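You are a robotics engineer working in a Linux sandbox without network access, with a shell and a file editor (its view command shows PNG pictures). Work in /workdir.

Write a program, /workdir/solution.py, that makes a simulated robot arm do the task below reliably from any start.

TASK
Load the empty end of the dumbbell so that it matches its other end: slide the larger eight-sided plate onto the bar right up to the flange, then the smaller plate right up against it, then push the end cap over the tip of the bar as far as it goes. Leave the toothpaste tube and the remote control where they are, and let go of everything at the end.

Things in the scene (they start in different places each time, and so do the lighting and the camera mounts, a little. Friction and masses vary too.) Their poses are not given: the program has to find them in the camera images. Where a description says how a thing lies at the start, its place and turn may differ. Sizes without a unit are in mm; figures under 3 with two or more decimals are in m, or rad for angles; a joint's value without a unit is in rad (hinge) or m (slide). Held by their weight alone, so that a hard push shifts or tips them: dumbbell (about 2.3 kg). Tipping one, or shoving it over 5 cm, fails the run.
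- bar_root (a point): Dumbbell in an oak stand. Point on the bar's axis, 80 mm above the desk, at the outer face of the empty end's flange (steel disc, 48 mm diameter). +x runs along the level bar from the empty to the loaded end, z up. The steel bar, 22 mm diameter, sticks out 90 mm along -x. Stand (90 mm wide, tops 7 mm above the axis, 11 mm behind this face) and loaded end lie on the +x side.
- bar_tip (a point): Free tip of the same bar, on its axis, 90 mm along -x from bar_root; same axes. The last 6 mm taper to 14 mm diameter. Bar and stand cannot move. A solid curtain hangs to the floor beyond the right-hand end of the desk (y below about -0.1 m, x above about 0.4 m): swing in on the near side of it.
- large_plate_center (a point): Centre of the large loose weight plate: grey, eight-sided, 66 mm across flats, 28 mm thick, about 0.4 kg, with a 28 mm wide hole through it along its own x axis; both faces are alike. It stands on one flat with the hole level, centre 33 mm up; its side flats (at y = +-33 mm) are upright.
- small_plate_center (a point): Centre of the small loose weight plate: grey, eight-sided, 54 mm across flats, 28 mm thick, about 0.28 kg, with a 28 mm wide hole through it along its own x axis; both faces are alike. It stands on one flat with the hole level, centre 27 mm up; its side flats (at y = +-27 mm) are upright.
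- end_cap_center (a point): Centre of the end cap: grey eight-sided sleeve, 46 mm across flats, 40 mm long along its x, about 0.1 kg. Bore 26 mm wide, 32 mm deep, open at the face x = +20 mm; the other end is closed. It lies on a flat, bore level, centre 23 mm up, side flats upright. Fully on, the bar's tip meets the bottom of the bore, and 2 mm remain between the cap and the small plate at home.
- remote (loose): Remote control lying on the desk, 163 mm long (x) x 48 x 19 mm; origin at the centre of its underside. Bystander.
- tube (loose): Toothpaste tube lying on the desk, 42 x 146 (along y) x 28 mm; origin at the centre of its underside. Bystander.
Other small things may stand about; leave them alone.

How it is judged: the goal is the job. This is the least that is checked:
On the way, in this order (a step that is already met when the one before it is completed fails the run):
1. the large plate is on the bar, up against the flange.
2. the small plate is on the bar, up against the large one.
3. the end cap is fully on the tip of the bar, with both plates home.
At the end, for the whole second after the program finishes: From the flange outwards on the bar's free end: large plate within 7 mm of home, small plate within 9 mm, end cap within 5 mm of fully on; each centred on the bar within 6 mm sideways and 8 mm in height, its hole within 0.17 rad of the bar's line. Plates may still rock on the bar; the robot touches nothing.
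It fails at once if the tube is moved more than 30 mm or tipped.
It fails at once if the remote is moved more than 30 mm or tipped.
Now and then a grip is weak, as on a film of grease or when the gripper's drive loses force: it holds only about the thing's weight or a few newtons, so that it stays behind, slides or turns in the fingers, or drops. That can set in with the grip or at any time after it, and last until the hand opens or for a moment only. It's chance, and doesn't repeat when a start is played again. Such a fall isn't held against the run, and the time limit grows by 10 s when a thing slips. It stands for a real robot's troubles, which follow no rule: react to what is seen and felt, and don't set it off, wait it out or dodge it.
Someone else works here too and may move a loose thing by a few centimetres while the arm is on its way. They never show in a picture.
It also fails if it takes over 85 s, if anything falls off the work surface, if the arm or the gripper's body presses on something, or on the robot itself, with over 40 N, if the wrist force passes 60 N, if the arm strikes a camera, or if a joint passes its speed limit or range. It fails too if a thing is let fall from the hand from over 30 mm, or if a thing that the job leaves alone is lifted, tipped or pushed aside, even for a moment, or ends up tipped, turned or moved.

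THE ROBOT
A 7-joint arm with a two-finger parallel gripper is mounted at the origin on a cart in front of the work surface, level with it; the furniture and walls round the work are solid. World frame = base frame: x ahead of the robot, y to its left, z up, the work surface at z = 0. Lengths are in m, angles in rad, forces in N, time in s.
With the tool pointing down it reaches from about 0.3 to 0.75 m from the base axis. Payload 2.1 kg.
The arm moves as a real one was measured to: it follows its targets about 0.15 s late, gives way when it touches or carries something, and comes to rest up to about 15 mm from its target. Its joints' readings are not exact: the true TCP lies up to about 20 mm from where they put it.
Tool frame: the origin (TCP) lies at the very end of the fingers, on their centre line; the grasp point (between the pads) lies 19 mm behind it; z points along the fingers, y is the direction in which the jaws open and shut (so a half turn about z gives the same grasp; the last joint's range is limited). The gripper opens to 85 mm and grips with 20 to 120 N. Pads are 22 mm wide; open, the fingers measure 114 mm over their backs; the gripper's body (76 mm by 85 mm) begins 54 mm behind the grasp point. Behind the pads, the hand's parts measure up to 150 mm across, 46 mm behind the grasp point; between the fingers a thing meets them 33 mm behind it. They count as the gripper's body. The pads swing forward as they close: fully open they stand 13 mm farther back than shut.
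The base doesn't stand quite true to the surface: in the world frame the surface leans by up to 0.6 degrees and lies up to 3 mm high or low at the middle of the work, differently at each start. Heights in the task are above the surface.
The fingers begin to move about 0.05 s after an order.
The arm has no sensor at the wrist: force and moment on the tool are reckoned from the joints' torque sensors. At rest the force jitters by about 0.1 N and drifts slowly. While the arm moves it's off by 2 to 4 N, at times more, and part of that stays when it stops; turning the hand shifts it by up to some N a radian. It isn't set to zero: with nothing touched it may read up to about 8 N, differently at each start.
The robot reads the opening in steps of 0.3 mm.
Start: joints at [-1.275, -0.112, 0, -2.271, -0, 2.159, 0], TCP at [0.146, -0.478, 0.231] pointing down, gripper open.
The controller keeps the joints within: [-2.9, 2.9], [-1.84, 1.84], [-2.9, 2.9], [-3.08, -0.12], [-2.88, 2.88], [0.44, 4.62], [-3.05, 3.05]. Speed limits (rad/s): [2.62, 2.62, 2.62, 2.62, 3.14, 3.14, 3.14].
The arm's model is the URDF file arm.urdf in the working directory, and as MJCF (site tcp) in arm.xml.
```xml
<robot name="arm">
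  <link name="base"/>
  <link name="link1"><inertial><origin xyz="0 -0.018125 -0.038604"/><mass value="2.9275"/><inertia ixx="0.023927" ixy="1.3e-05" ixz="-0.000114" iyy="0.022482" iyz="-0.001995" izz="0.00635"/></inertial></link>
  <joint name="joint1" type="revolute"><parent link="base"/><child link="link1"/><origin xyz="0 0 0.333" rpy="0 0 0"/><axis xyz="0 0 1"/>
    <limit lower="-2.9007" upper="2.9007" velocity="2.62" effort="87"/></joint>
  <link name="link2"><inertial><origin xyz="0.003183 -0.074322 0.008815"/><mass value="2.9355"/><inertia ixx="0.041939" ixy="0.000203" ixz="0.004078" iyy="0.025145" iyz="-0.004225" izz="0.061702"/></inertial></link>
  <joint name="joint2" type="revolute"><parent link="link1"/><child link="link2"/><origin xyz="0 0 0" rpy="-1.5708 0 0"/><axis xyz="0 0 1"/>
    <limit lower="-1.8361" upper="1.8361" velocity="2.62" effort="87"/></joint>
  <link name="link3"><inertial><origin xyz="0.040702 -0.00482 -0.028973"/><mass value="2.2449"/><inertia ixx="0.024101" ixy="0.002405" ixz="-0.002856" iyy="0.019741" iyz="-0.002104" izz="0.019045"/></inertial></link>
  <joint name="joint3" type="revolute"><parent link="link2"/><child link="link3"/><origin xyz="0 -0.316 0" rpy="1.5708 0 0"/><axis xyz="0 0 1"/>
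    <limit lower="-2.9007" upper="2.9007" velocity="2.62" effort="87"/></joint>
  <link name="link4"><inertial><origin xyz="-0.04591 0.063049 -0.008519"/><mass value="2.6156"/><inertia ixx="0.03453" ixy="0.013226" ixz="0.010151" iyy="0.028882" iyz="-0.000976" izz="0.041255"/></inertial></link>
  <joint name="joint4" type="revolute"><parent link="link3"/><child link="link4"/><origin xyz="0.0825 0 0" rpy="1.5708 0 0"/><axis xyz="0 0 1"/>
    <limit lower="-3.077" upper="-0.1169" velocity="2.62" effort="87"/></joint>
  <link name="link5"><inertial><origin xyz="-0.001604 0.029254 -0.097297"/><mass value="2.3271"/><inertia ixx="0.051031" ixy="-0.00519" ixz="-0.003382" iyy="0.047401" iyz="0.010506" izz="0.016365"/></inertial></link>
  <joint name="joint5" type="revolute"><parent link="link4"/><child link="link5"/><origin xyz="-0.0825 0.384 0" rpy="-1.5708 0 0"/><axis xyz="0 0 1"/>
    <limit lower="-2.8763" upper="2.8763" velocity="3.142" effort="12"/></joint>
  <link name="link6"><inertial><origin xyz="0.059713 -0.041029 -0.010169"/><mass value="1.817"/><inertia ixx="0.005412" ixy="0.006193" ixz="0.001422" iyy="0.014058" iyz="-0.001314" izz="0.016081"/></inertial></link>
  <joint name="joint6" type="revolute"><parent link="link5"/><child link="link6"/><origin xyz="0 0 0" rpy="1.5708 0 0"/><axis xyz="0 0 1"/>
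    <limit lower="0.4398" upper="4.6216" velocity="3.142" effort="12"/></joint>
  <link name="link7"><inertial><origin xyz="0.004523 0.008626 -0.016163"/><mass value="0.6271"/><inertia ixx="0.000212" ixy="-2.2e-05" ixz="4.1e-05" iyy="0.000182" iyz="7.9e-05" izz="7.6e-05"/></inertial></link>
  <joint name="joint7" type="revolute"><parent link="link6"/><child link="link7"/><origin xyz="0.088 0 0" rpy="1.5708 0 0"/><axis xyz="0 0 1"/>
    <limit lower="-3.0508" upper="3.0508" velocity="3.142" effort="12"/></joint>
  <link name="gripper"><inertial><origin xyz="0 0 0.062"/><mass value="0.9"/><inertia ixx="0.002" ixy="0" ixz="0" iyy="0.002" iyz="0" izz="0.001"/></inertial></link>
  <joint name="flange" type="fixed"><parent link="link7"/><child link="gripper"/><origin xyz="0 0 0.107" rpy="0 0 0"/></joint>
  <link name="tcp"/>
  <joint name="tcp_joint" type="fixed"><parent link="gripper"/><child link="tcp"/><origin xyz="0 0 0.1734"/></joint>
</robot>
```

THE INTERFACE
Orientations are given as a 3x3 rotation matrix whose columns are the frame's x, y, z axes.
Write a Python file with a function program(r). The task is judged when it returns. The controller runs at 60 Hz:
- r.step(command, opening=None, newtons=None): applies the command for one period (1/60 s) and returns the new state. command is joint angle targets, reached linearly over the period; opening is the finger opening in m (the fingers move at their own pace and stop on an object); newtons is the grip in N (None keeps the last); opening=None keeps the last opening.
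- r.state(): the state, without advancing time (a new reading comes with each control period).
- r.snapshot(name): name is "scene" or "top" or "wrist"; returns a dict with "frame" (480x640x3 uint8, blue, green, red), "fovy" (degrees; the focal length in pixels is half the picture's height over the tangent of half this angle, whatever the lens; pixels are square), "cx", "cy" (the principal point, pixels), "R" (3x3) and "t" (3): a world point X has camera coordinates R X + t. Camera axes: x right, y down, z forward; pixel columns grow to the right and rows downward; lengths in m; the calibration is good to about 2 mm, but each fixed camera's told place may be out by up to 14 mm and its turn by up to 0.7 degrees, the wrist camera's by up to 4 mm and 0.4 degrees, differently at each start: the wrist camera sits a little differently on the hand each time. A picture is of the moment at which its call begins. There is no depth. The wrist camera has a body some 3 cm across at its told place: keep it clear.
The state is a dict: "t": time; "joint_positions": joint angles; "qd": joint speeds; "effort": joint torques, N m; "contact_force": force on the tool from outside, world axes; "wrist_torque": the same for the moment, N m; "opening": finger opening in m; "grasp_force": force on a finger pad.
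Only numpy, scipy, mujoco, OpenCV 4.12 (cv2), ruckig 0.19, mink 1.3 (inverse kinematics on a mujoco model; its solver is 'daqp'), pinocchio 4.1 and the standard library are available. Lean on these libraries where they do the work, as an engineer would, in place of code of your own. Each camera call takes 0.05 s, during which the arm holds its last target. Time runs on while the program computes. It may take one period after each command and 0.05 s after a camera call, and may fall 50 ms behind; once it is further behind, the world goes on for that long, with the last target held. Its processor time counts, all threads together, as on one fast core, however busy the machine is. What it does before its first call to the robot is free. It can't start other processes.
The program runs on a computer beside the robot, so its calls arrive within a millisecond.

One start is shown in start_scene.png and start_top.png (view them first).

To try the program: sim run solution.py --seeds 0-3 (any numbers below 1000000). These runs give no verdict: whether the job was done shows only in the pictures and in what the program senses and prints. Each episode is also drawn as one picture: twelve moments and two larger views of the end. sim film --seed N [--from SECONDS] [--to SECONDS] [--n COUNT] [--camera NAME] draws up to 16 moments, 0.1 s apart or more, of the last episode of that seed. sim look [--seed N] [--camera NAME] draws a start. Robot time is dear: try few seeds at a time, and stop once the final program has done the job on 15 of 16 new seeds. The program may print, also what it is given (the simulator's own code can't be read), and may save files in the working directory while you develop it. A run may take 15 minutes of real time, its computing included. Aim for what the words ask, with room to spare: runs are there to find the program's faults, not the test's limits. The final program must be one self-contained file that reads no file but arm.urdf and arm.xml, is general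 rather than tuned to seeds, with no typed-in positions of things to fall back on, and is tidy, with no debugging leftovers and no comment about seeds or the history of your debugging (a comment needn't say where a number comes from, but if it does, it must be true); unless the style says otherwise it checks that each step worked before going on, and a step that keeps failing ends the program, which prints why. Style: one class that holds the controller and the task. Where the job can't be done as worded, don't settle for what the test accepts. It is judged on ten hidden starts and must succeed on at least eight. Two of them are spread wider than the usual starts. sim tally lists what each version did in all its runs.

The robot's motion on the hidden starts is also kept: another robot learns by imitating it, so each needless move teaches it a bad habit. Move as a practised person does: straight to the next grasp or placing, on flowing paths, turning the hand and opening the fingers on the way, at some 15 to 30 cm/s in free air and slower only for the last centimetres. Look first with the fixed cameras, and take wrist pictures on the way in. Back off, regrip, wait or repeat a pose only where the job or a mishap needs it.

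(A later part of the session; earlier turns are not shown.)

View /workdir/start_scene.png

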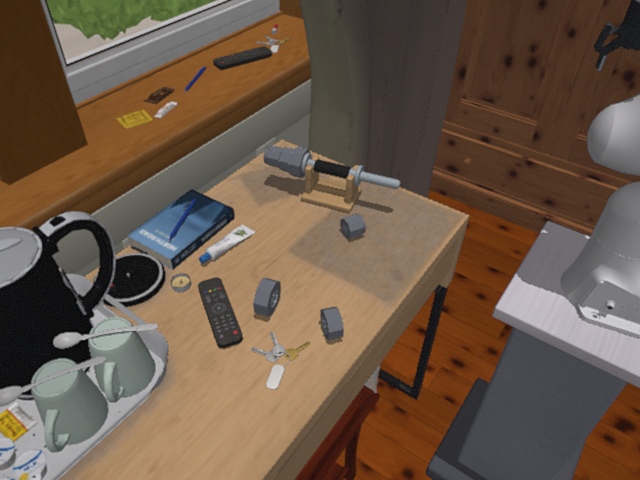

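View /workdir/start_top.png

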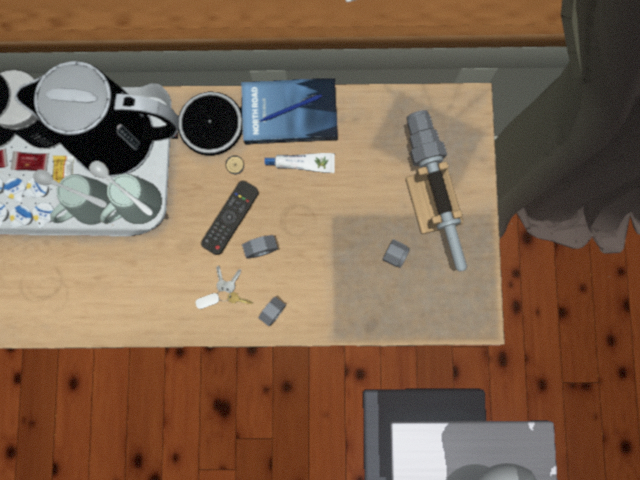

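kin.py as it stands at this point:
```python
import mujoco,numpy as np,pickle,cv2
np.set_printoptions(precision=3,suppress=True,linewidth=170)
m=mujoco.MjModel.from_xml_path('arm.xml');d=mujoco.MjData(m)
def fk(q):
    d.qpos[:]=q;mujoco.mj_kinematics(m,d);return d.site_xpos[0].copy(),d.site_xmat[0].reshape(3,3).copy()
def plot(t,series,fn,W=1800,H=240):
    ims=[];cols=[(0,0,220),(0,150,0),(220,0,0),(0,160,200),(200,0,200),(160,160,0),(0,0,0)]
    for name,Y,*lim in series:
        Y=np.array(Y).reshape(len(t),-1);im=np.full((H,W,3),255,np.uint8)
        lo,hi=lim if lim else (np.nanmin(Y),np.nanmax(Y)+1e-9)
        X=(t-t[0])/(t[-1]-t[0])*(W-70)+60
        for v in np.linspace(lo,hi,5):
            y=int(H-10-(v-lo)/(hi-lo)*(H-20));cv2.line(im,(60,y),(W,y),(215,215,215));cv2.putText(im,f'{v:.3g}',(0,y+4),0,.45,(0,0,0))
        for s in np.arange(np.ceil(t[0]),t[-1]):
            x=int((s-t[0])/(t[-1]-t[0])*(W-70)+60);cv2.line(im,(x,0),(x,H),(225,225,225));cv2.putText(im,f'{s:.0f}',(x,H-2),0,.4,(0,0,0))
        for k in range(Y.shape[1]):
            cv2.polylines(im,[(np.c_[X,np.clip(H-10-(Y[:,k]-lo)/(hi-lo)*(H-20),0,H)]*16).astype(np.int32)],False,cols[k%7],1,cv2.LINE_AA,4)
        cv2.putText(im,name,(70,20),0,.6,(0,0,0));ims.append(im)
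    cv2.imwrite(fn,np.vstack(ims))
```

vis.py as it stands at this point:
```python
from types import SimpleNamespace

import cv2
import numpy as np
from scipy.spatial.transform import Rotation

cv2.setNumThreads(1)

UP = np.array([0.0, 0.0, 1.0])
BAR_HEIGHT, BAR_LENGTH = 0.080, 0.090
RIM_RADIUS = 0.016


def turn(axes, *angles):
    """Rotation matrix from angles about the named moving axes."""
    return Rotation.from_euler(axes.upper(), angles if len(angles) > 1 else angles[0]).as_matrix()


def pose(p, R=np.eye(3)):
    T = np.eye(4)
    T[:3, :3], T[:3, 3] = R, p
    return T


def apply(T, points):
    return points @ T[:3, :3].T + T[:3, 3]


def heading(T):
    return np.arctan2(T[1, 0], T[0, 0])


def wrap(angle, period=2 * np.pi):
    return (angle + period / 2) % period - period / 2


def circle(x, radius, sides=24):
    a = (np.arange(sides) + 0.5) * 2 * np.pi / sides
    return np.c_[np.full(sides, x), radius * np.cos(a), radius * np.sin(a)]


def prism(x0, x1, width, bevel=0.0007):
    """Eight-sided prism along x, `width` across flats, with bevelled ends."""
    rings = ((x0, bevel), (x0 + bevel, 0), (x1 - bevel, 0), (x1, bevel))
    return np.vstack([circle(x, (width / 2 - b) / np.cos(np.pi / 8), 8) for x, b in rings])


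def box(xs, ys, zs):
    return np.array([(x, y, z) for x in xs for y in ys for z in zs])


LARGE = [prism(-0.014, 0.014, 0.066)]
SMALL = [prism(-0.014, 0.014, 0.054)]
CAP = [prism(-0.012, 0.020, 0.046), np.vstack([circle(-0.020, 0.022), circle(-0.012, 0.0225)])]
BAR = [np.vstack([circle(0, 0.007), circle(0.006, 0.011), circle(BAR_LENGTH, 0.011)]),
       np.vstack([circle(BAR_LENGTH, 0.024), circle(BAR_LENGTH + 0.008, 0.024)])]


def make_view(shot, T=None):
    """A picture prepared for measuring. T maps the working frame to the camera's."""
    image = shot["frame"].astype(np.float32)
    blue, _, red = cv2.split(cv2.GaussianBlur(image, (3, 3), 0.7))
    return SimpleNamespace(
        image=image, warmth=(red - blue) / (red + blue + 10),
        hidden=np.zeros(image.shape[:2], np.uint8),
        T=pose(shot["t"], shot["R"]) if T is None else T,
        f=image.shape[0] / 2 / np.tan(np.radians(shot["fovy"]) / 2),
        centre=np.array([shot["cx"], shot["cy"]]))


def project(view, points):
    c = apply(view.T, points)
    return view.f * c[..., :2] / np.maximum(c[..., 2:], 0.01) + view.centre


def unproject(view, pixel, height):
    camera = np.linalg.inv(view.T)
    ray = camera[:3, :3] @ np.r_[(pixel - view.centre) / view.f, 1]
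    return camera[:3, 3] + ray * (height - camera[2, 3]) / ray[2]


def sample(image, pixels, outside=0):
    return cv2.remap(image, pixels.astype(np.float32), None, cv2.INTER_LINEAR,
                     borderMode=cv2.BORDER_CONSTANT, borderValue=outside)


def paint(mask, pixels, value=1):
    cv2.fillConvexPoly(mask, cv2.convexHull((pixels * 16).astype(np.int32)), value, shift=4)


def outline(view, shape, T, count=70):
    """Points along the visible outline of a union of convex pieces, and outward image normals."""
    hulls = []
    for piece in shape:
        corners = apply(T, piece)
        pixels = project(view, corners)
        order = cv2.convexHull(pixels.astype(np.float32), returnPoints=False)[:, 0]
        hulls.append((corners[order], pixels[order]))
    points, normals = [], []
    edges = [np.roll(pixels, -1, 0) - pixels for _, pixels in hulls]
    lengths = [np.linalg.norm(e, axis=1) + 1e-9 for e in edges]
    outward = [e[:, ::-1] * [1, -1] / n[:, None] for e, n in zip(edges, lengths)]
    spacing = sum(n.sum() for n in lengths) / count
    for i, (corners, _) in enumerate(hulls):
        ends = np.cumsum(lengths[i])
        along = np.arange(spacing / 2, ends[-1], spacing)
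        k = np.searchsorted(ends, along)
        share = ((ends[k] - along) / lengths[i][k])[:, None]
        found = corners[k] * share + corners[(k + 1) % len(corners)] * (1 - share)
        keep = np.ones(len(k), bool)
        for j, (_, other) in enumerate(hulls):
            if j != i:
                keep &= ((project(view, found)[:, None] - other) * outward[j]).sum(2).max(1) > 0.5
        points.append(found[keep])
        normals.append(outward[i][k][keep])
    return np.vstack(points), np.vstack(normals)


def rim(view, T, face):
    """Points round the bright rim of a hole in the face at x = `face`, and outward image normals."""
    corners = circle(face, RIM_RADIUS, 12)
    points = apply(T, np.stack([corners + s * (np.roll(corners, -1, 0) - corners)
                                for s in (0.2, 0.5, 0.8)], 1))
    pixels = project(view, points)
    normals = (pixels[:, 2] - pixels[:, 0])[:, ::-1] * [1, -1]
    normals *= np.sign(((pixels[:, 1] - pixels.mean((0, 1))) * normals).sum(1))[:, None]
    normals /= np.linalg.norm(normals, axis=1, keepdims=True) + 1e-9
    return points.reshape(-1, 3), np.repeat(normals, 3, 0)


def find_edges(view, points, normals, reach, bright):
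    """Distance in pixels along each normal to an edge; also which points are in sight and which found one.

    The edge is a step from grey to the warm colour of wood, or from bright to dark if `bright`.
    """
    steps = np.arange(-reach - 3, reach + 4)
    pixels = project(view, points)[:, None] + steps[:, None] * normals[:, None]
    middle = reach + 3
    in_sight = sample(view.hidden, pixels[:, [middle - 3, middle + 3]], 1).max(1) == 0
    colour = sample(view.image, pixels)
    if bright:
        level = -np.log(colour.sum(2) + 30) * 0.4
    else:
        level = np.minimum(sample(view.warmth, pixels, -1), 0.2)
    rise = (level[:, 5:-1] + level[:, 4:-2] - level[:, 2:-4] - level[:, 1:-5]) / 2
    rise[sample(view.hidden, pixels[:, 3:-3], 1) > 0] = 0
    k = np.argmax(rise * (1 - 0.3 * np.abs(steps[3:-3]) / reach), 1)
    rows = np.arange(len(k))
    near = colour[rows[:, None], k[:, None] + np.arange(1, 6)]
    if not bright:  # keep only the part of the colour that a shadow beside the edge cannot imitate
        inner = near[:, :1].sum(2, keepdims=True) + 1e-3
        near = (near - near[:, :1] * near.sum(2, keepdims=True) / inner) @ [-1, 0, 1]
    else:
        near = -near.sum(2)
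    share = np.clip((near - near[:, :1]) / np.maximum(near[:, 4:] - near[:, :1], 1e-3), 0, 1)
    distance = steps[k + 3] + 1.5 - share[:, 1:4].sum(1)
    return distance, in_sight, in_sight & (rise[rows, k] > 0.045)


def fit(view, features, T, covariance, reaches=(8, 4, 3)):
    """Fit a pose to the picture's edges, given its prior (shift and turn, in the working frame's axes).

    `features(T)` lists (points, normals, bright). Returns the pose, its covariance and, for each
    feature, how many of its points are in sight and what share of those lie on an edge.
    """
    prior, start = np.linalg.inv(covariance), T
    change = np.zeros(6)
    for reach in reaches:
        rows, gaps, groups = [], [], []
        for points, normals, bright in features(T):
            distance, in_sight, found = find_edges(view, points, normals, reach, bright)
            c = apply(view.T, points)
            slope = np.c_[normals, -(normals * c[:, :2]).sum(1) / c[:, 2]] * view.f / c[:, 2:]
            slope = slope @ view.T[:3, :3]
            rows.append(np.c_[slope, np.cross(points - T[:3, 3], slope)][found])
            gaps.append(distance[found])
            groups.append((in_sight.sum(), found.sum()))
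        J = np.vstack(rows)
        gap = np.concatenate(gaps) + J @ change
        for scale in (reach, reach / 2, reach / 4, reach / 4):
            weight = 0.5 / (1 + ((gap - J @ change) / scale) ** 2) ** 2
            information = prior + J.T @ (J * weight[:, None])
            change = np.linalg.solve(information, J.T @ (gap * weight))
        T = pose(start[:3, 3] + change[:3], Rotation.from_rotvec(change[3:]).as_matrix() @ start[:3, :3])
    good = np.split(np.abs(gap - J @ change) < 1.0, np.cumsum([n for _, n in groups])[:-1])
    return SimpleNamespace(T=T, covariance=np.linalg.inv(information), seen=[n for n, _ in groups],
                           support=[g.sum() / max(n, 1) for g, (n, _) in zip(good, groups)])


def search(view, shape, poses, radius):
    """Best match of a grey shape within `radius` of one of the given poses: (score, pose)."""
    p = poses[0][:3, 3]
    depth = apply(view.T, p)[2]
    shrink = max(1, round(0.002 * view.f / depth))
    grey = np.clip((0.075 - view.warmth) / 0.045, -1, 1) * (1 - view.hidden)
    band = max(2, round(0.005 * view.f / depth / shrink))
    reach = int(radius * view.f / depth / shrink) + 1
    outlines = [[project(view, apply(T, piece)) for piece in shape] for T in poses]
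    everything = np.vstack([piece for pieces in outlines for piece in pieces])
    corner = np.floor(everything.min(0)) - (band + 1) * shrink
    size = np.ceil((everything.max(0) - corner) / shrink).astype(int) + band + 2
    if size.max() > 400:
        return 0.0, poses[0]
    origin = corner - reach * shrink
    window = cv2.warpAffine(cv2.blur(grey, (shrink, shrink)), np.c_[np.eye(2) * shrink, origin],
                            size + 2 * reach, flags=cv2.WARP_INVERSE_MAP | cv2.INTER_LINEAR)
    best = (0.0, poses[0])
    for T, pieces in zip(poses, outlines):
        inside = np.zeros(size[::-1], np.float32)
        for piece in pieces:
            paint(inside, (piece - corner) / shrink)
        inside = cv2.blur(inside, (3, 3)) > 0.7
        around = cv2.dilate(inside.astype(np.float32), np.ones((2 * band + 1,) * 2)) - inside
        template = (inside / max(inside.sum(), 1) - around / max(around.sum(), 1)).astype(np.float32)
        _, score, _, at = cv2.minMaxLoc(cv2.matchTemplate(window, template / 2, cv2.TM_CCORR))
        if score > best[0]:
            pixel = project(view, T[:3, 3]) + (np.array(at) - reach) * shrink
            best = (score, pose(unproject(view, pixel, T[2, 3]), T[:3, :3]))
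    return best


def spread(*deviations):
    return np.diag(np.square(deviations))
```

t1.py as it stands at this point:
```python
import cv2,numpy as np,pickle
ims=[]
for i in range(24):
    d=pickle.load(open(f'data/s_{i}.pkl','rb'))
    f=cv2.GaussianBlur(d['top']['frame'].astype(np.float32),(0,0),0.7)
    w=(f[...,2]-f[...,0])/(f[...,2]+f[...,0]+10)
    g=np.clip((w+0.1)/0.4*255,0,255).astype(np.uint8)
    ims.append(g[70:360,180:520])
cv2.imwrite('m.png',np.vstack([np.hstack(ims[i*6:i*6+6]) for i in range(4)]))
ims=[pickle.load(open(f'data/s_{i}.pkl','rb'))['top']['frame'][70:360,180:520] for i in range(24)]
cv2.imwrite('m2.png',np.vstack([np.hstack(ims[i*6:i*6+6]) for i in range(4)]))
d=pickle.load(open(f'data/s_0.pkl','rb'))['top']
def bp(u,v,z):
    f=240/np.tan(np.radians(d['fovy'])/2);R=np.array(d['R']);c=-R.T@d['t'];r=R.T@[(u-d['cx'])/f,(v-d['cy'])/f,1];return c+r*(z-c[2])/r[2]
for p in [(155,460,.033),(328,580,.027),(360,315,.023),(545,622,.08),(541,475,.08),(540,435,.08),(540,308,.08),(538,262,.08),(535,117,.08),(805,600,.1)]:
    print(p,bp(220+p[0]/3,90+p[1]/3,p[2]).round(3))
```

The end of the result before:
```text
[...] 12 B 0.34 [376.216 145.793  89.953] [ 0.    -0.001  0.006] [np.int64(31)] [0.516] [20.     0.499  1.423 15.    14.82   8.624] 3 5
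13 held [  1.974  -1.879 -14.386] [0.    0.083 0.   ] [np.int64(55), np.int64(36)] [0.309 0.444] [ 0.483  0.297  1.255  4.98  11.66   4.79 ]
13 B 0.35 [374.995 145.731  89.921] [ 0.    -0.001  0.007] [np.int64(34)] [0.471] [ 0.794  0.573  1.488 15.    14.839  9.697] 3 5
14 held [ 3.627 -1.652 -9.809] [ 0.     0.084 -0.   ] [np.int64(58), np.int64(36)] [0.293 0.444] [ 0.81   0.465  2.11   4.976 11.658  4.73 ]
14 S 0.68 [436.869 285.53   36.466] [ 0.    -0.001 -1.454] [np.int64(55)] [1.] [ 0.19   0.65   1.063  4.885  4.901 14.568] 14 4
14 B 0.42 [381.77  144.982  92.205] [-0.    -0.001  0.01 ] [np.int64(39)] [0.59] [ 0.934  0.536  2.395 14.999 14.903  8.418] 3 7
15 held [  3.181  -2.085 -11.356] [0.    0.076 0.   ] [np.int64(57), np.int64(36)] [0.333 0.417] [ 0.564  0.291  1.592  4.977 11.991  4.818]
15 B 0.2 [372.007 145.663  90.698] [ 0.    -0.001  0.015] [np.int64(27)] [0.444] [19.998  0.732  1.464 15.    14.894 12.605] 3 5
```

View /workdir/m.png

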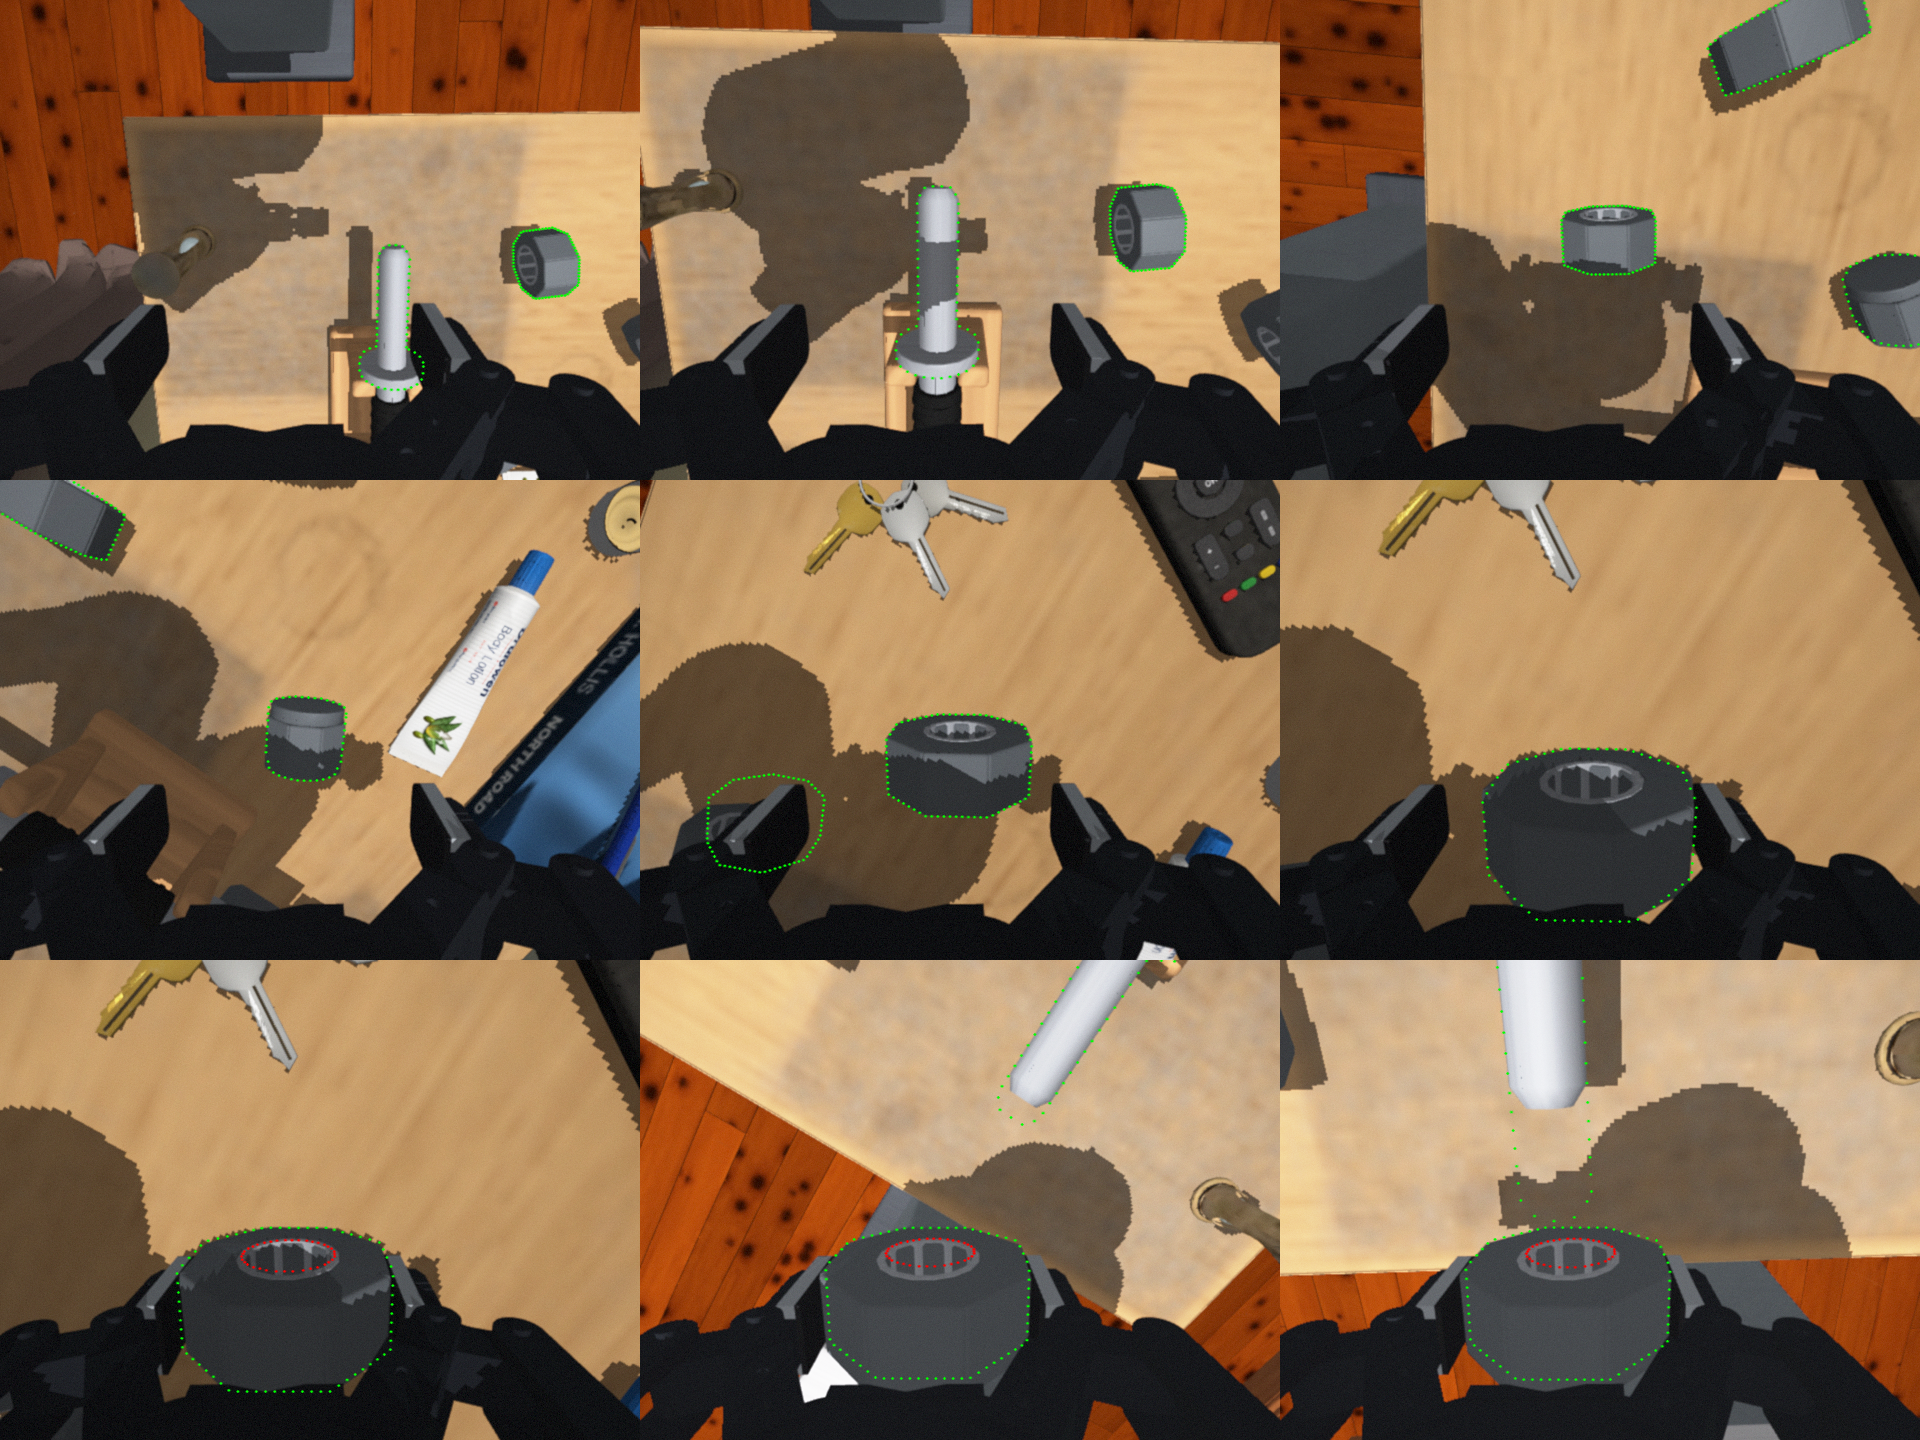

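```bash
cd /workdir; cat > t7.py <<'E'
from kin import *
from vis import *
import vis
log,pics=pickle.load(open('data/p_0.pkl','rb'))
tiles=[]
for i,sh,T in ((1,SMALL,pose([.4406,.283,.032],turn('z',-1.45))),(2,SMALL,pose([.440,.2823,.0354],turn('z',-1.456))),(5,LARGE,pose([.5186,.3964,.043],turn('z',-1.056))),(14,SMALL,pose([.4369,.2855,.0365],turn('z',-1.454)))):
    v=make_view(pics[i][0]);r=fit(v,lambda T:[(*outline(v,sh,T),False)],T,spread(.02,.02,.02,.03,.03,.2));print(r.T[:3,3]*1000,Rotation.from_matrix(r.T[:3,:3]).as_euler('ZYX'))
    g=np.mgrid[-240:240,-240:240]*1e-4
    P=apply(r.T,np.stack([np.full((480,480),-.014),g[1],-g[0]],-1))
    im=np.clip(sample(v.image,project(v,P))*1.6,0,255).astype(np.uint8)
    cv2.polylines(im,[(circle(0,.017,12)[:,1:]*1e4+240).astype(np.int32)],True,(0,0,255));tiles.append(im)
top=np.hstack(tiles)
tiles=[]
for i in (7,15):
    w,s=pics[i];v=make_view(w);H=pose(*fk(s['joint_positions']));v=make_view(w,v.T@H);v.hidden[415:]=1
    for R in (.0165,.017,.0175):
        vis.RIM_RADIUS=R
        f=lambda T:[(*outline(v,LARGE,T),False),(*rim(v,T,-.014),True)]
        r=fit(v,f,pose([0.001,-.002,-.019]),spread(.005,.005,.005,.005,.1,.005),(6,4,3));print(i,R,r.T[:3,3]*1000,Rotation.from_matrix(r.T[:3,:3]).as_rotvec(),np.array(r.support))
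        if R==.017:
            im=cv2.resize(w['frame'][240:440,130:450],None,fx=3,fy=3,interpolation=cv2.INTER_CUBIC)*2
            for pts,n,b in f(r.T):
                for p in project(v,pts): cv2.circle(im,tuple(((p-[130,240])*3+1).astype(int)),2,(0,255,0),-1)
            tiles.append(im)
d0=pickle.load(open('data/s_5.pkl','rb'));w=d0['wrist'];v=make_view(w);v=make_view(w,v.T@pose(*fk(d0['state']['joint_positions'])))
im=cv2.resize(w['frame'][270:450,20:500],None,fx=4,fy=4,interpolation=cv2.INTER_CUBIC)
for sg in (1,-1):
    b=project(v,box((-.011,.011),(sg*.0427,sg*.0497),(-.013,-.0505)))
    for i in range(8):
        for k in (1,2,4): cv2.line(im,tuple(((b[i]-[20,270])*4+1.5).astype(int)),tuple(((b[i^k]-[20,270])*4+1.5).astype(int)),(0,255,0))
cv2.imwrite('m.png',np.vstack([top,np.hstack(tiles),im]))
E
python t7.py
```

View /workdir/m.png

```text
[440.783 283.582  30.819] [-1.455 -0.014  0.011]
[440.067 282.39   35.558] [-1.457 -0.003  0.007]
[518.606 396.778  44.126] [-1.057 -0.017  0.012]
[436.863 285.454  36.652] [-1.453 -0.004  0.016]
7 0.0165 [  2.975  -2.315 -17.005] [0.    0.007 0.001] [0.538 0.361]
7 0.017 [  2.494  -2.011 -17.975] [0.    0.015 0.   ] [0.462 0.583]
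7 0.0175 [  2.744  -1.889 -17.121] [ 0.     0.018 -0.001] [0.462 0.667]
15 0.0165 [  3.226  -2.371 -16.643] [0.    0.005 0.   ] [0.558 0.278]
15 0.017 [  3.065  -2.332 -16.712] [ 0.     0.011 -0.   ] [0.538 0.361]
15 0.0175 [  2.992  -2.047 -16.577] [ 0.     0.014 -0.002] [0.538 0.5  ]
```

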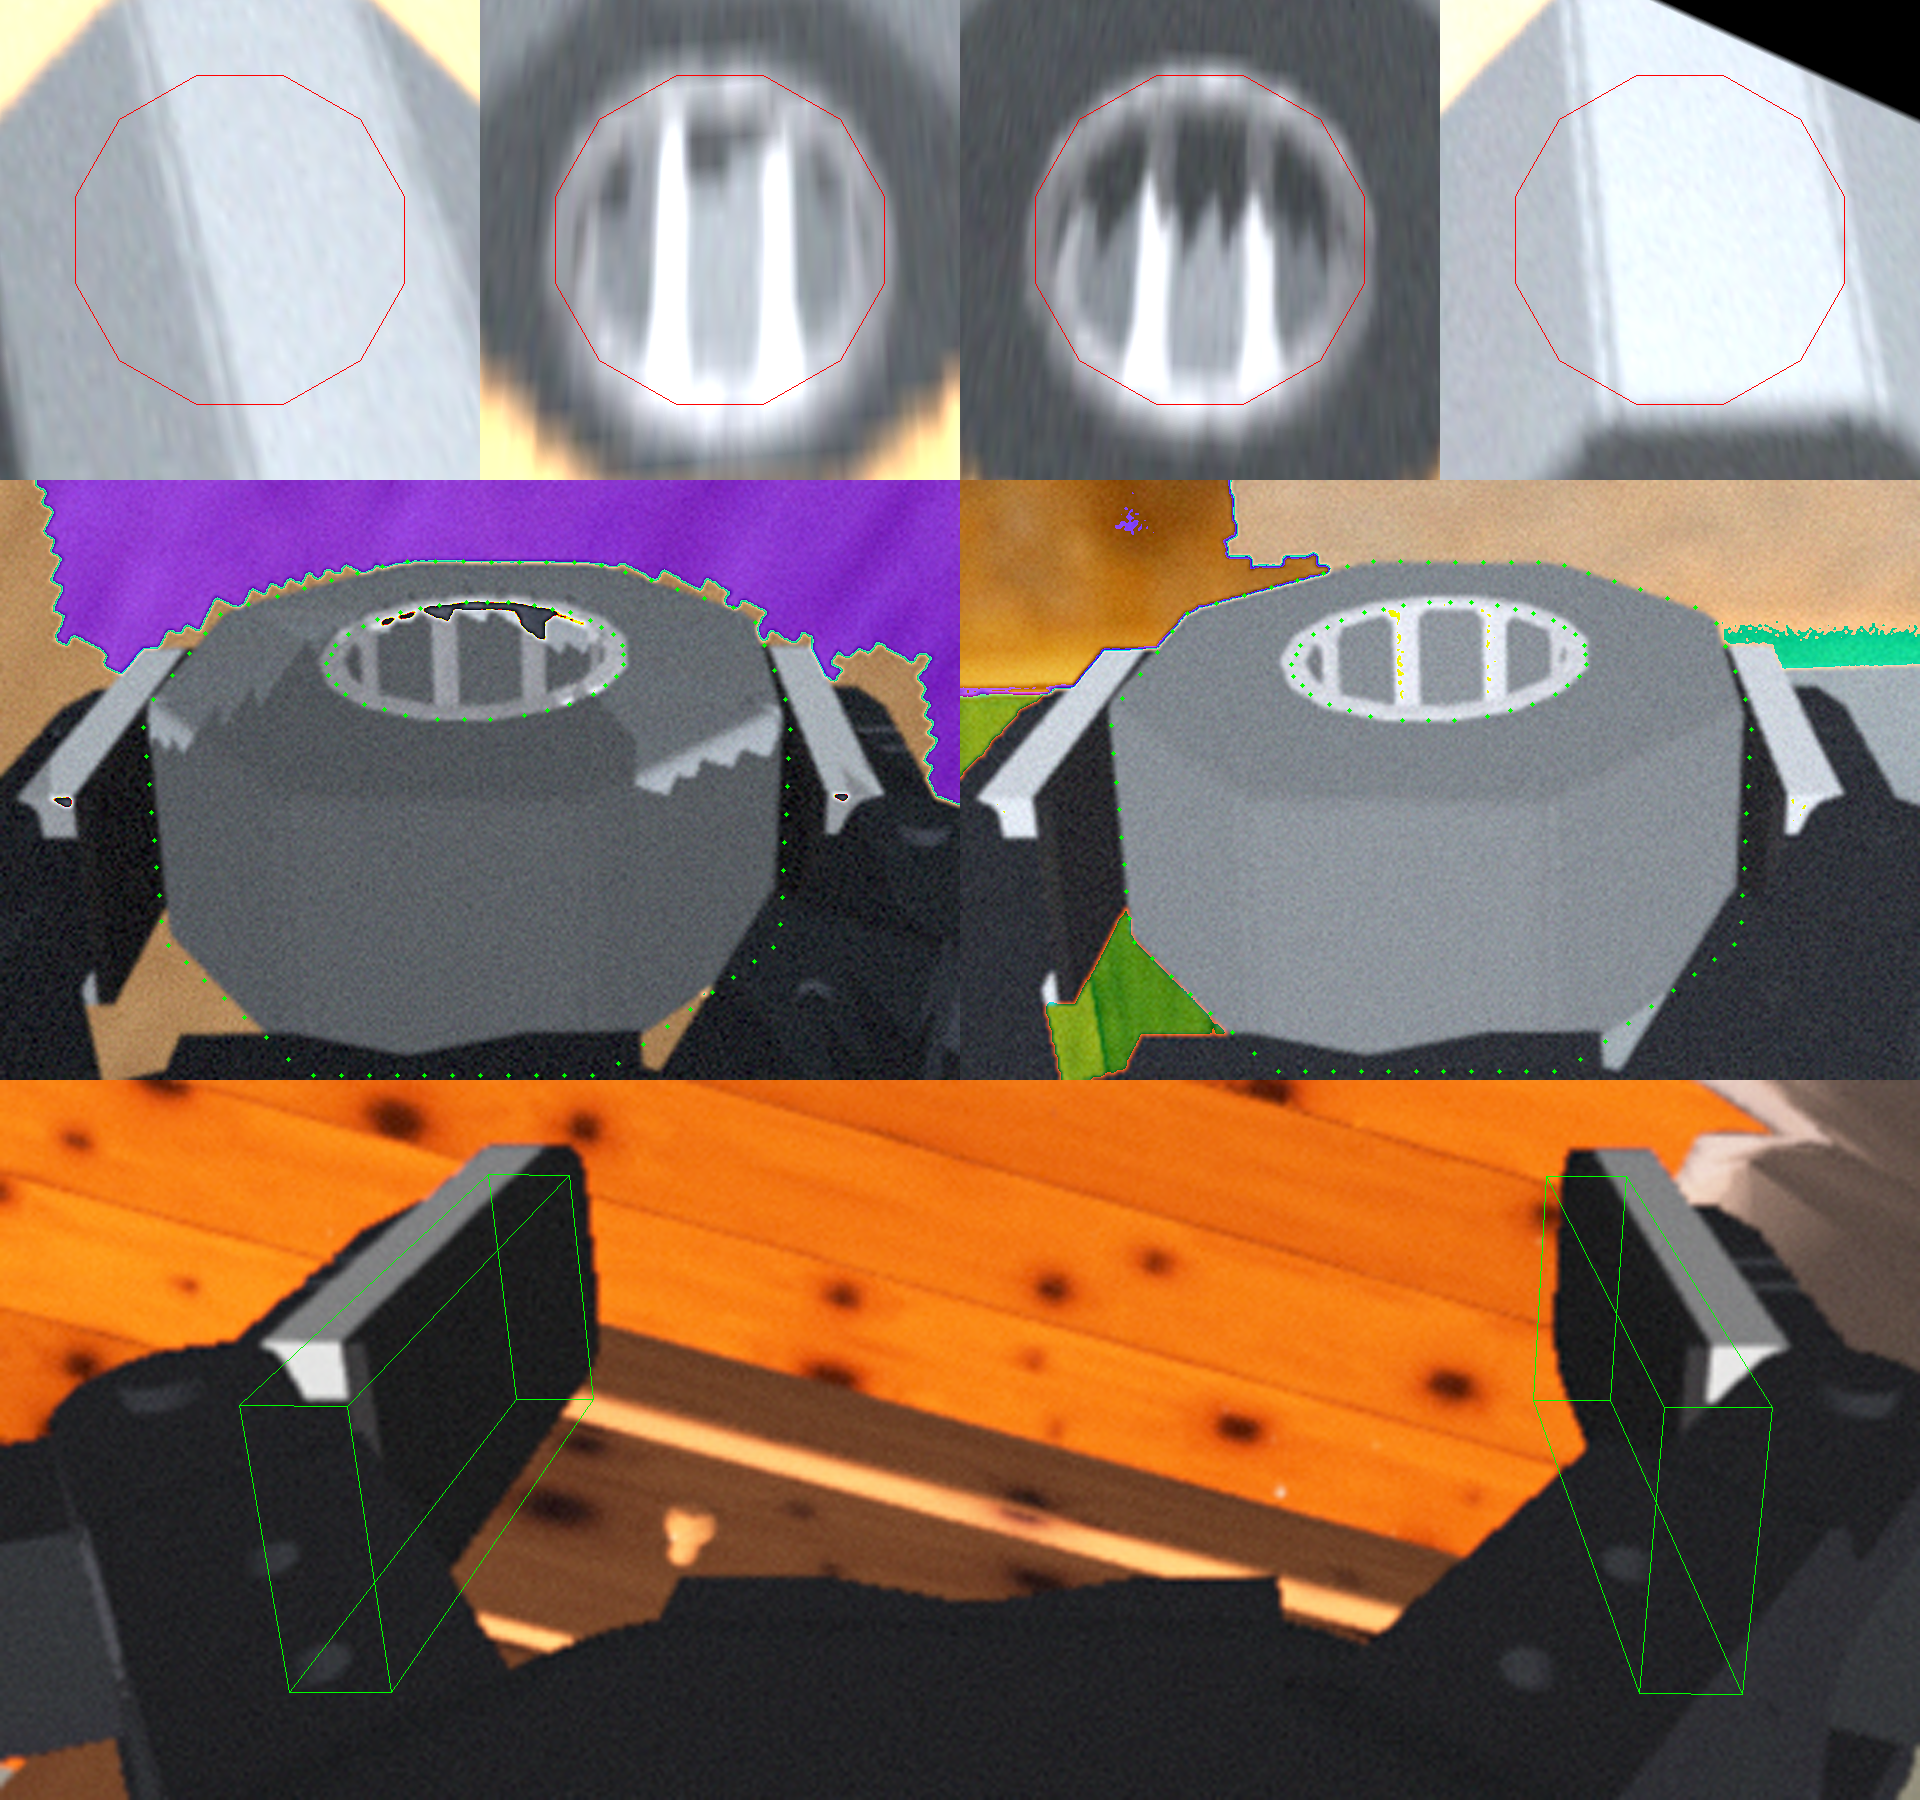

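```bash
cd /workdir; python - <<'E'
s=open('vis.py').read()
a=s.index('def rim(');b=s.index('def find_edges')
s=s[:a]+'''def rim(view, T, face, radius):
    """Points round the bright rim of a hole in the face at x = `face`, and outward image normals."""
    points = apply(T, circle(face, radius, 36))
    pixels = project(view, points)
    normals = (np.roll(pixels, -1, 0) - np.roll(pixels, 1, 0))[:, ::-1] * [1, -1]
    normals *= np.sign(((pixels - pixels.mean(0)) * normals).sum(1))[:, None]
    return points, normals / (np.linalg.norm(normals, axis=1, keepdims=True) + 1e-9)


'''+s[b:]
open('vis.py','w').write(s)
E
cat > t8.py <<'E'
from kin import *
from vis import *
from scipy.optimize import minimize
log,pics=pickle.load(open('data/p_0.pkl','rb'))
def feats(v,T,sh,R,face):
    p,n=outline(v,sh,T,100);side=np.abs(n[:,0])>.97;up=n[:,1]<-.2
    return [(p[up&~side],n[up&~side],False),(p[side],n[side],True),(*rim(v,T,face,R),True)]
for i in (8,15):
    w,s=pics[i];v=make_view(w);H=pose(*fk(s['joint_positions']));v=make_view(w,v.T@H);v.hidden[415:]=1
    def cost(x,show=False):
        sh=[prism(-.014,.014,.066,x[0]/1000)]
        f=lambda T:feats(v,T,sh,x[1]/1000,-x[2]/1000)
        r=fit(v,f,pose([0.003,-.002,-.016]),spread(.005,.005,.005,.01,.1,.01),(6,4,3))
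        e=[find_edges(v,p,n,3,b) for p,n,b in f(r.T)]
        if show:
            print(x,r.T[:3,3]*1000,Rotation.from_matrix(r.T[:3,:3]).as_rotvec(),np.array(r.support),np.sqrt(np.diag(r.covariance))*1000)
            for a in e: print(a[0][a[2]].round(1))
        return np.mean(np.concatenate([np.minimum(a[0][a[2]]**2,1) for a in e]))
    o=minimize(cost,[.7,17.3,14.2],method='Nelder-Mead',options=dict(initial_simplex=[[.7,17.3,14.2],[1.2,17.3,14.2],[.7,17.8,14.2],[.7,17.3,14.6]],maxfev=80));print(o.fun);cost(o.x,True)
pads=[box((-.011,.011),(sg*.0427,sg*.0497),(-.013,-.0505)) for sg in (1,-1)]
def padf(v,T):
    A=[]
    for sg in (1,-1):
        y=sg*.0427
        for a,b in (((-.011,y+sg*.002,-.013),(-.011,y+sg*.005,-.013)),((-.007,y,-.013),(.007,y,-.013)),((.011,y,-.018),(.011,y,-.024))):
            P=apply(T,np.linspace(a,b,6));px=project(v,P);n=(px[-1]-px[0])[::-1]*[1,-1];n/=np.linalg.norm(n)
            n*=np.sign(n@(px[0]-project(v,apply(T,np.array([0,y+sg*.004,-.025])))))
            A.append((P,np.tile(n,(6,1))))
    return [(np.vstack([a[0] for a in A]),np.vstack([a[1] for a in A]),False)]
O=[]
for i in range(24):
    d0=pickle.load(open(f'data/s_{i}.pkl','rb'));w=d0['wrist'];v=make_view(w);v=make_view(w,v.T@pose(*fk(d0['state']['joint_positions'])))
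    r=fit(v,lambda T:padf(v,T),np.eye(4),spread(.004,.004,.004,.003,.003,.003),(20,8,4,3));print(i,r.T[:3,3]*1000,np.array(r.support),np.sqrt(np.diag(r.covariance))[:3]*1000);O.append(r.T[:3,3]*1000)
print(np.mean(O,0),np.std(O,0))
E
python t8.py
```

```text
0.14939159171162422
[-0.331 17.758 14.525] [  4.382  -1.508 -14.152] [ 0.002  0.016 -0.002] [0.8   0.833 0.972] [0.18  0.104 0.373 9.291 4.702 4.714]
[ 4.1 -0.1 -0.4 -0.6  0.2  0.1  0.   0.1  0.  -0.3 -0.4 -0.3 -0.6 -0.4  0.3  0.3  0.4  0.1 -0.   0.1 -0.   0.1 -0.2 -0.1  0.6  0.5  0.3  0.2  0.2  0.1  0.1 -0.2  1.
  0.7]
[-0.  -0.4 -0.1  0.   0.1 -0.  -0.1  0.1 -0.1 -0.7 -4.2  2.7 -0.   0.2 -0.1 -0.2  0.2  0.   0.1  0.2 -0.1  0.2]
[ 0.3  1.3  0.1  0.8 -0.5  0.1 -0.3 -0.5 -0.4 -0.4 -0.5 -0.3 -0.3  0.1  0.8 -0.2  0.2 -0.3 -0.5  0.1 -0.3  0.3 -0.   0.4 -0.1 -0.1  0.1 -0.2  0.2 -0.1  0.5 -0.2 -0.2
 -0.8 -0.4  0.1]
0.10627925077774958
[ 0.582 17.471 14.696] [  3.776  -1.741 -15.431] [ 0.002  0.002 -0.004] [0.775 0.792 1.   ] [0.176 0.103 0.368 9.279 4.73  4.774]
[ 1.8  0.4 -0.1 -0.4  0.2  0.2  0.1 -0.3 -0.1 -0.4 -0.5 -0.2 -0.3 -0.3  0.1  0.2  0.   0.1 -0.2 -0.2 -0.2 -0.2 -0.2  0.1  0.5  0.5  0.4  0.4  0.3  0.4  0.1  0.2  1.6
  1.6]
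[-0.1 -0.1 -0.2 -0.2  0.  -0.2 -0.3  0.   0.  -3.1  2.4  0.1  0.1  0.  -0.  -0.   0.1 -0.  -0.1  0.   0. ]
[-0.1  0.3 -0.1  0.2 -0.1  0.  -0.   0.1 -0.1  0.  -0.1 -0.   0.   0.   0.1  0.3  0.2 -0.2 -0.4  0.4 -0.   0.3 -0.1  0.2  0.1 -0.   0.  -0.1  0.4  0.   0.4 -0.4  0.2
 -0.2 -0.3  0.2]
0 [ 1.963 -1.592 -3.322] [0.5] [0.323 0.168 0.471]
1 [ 1.045  1.758 -3.928] [0.639] [0.292 0.19  0.536]
2 [ 2.83  -1.114 -1.742] [0.667] [0.307 0.2   0.559]
3 [-0.063 -0.486 -3.661] [0.667] [0.258 0.159 0.454]
4 [-2.108 -0.146 -1.907] [0.528] [0.498 0.345 1.239]
5 [-2.915 -1.38  -0.479] [0.667] [0.261 0.166 0.481]
6 [ 0.163 -1.572 -4.961] [0.639] [0.287 0.154 0.452]
7 [ 0.255  0.615 -3.073] [0.667] [0.303 0.219 0.566]
8 [ 0.878  0.94  -2.775] [0.5] [0.328 0.16  0.459]
9 [ 1.295  0.154 -0.622] [0.194] [1.58  1.166 3.521]
10 [ 2.156  2.057 -0.461] [0.556] [0.335 0.209 0.552]
11 [ 3.21  -1.663 -0.75 ] [0.667] [0.297 0.179 0.522]
12 [-1.196 -0.102 -4.633] [0.667] [0.262 0.169 0.468]
13 [-1.425 -2.341 -7.357] [0.667] [0.332 0.213 0.8  ]
14 [3.396 0.575 0.985] [0.333] [1.403 1.193 2.934]
15 [ 0.628 -5.912 -1.866] [0.083] [1.6   0.921 3.376]
16 [ 3.418  0.002 -1.583] [0.222] [1.689 4.    3.631]
17 [-2.371  0.246 -4.406] [0.472] [0.317 0.158 0.448]
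18 [ 2.432 -1.006 -4.626] [0.639] [0.276 0.167 0.466]
19 [-0.257  2.195 -4.657] [0.722] [0.265 0.153 0.492]
20 [-0.812 -0.04  -5.248] [0.639] [0.338 0.202 0.754]
21 [-1.207 -0.555 -2.995] [0.667] [0.25  0.158 0.445]
22 [ 1.516 -0.917 -0.946] [0.667] [0.312 0.218 0.583]
23 [ 0.812 -0.793 -5.137] [0.667] [0.266 0.158 0.445]
[ 0.568 -0.462 -2.923] [1.819 1.622 1.974]
```

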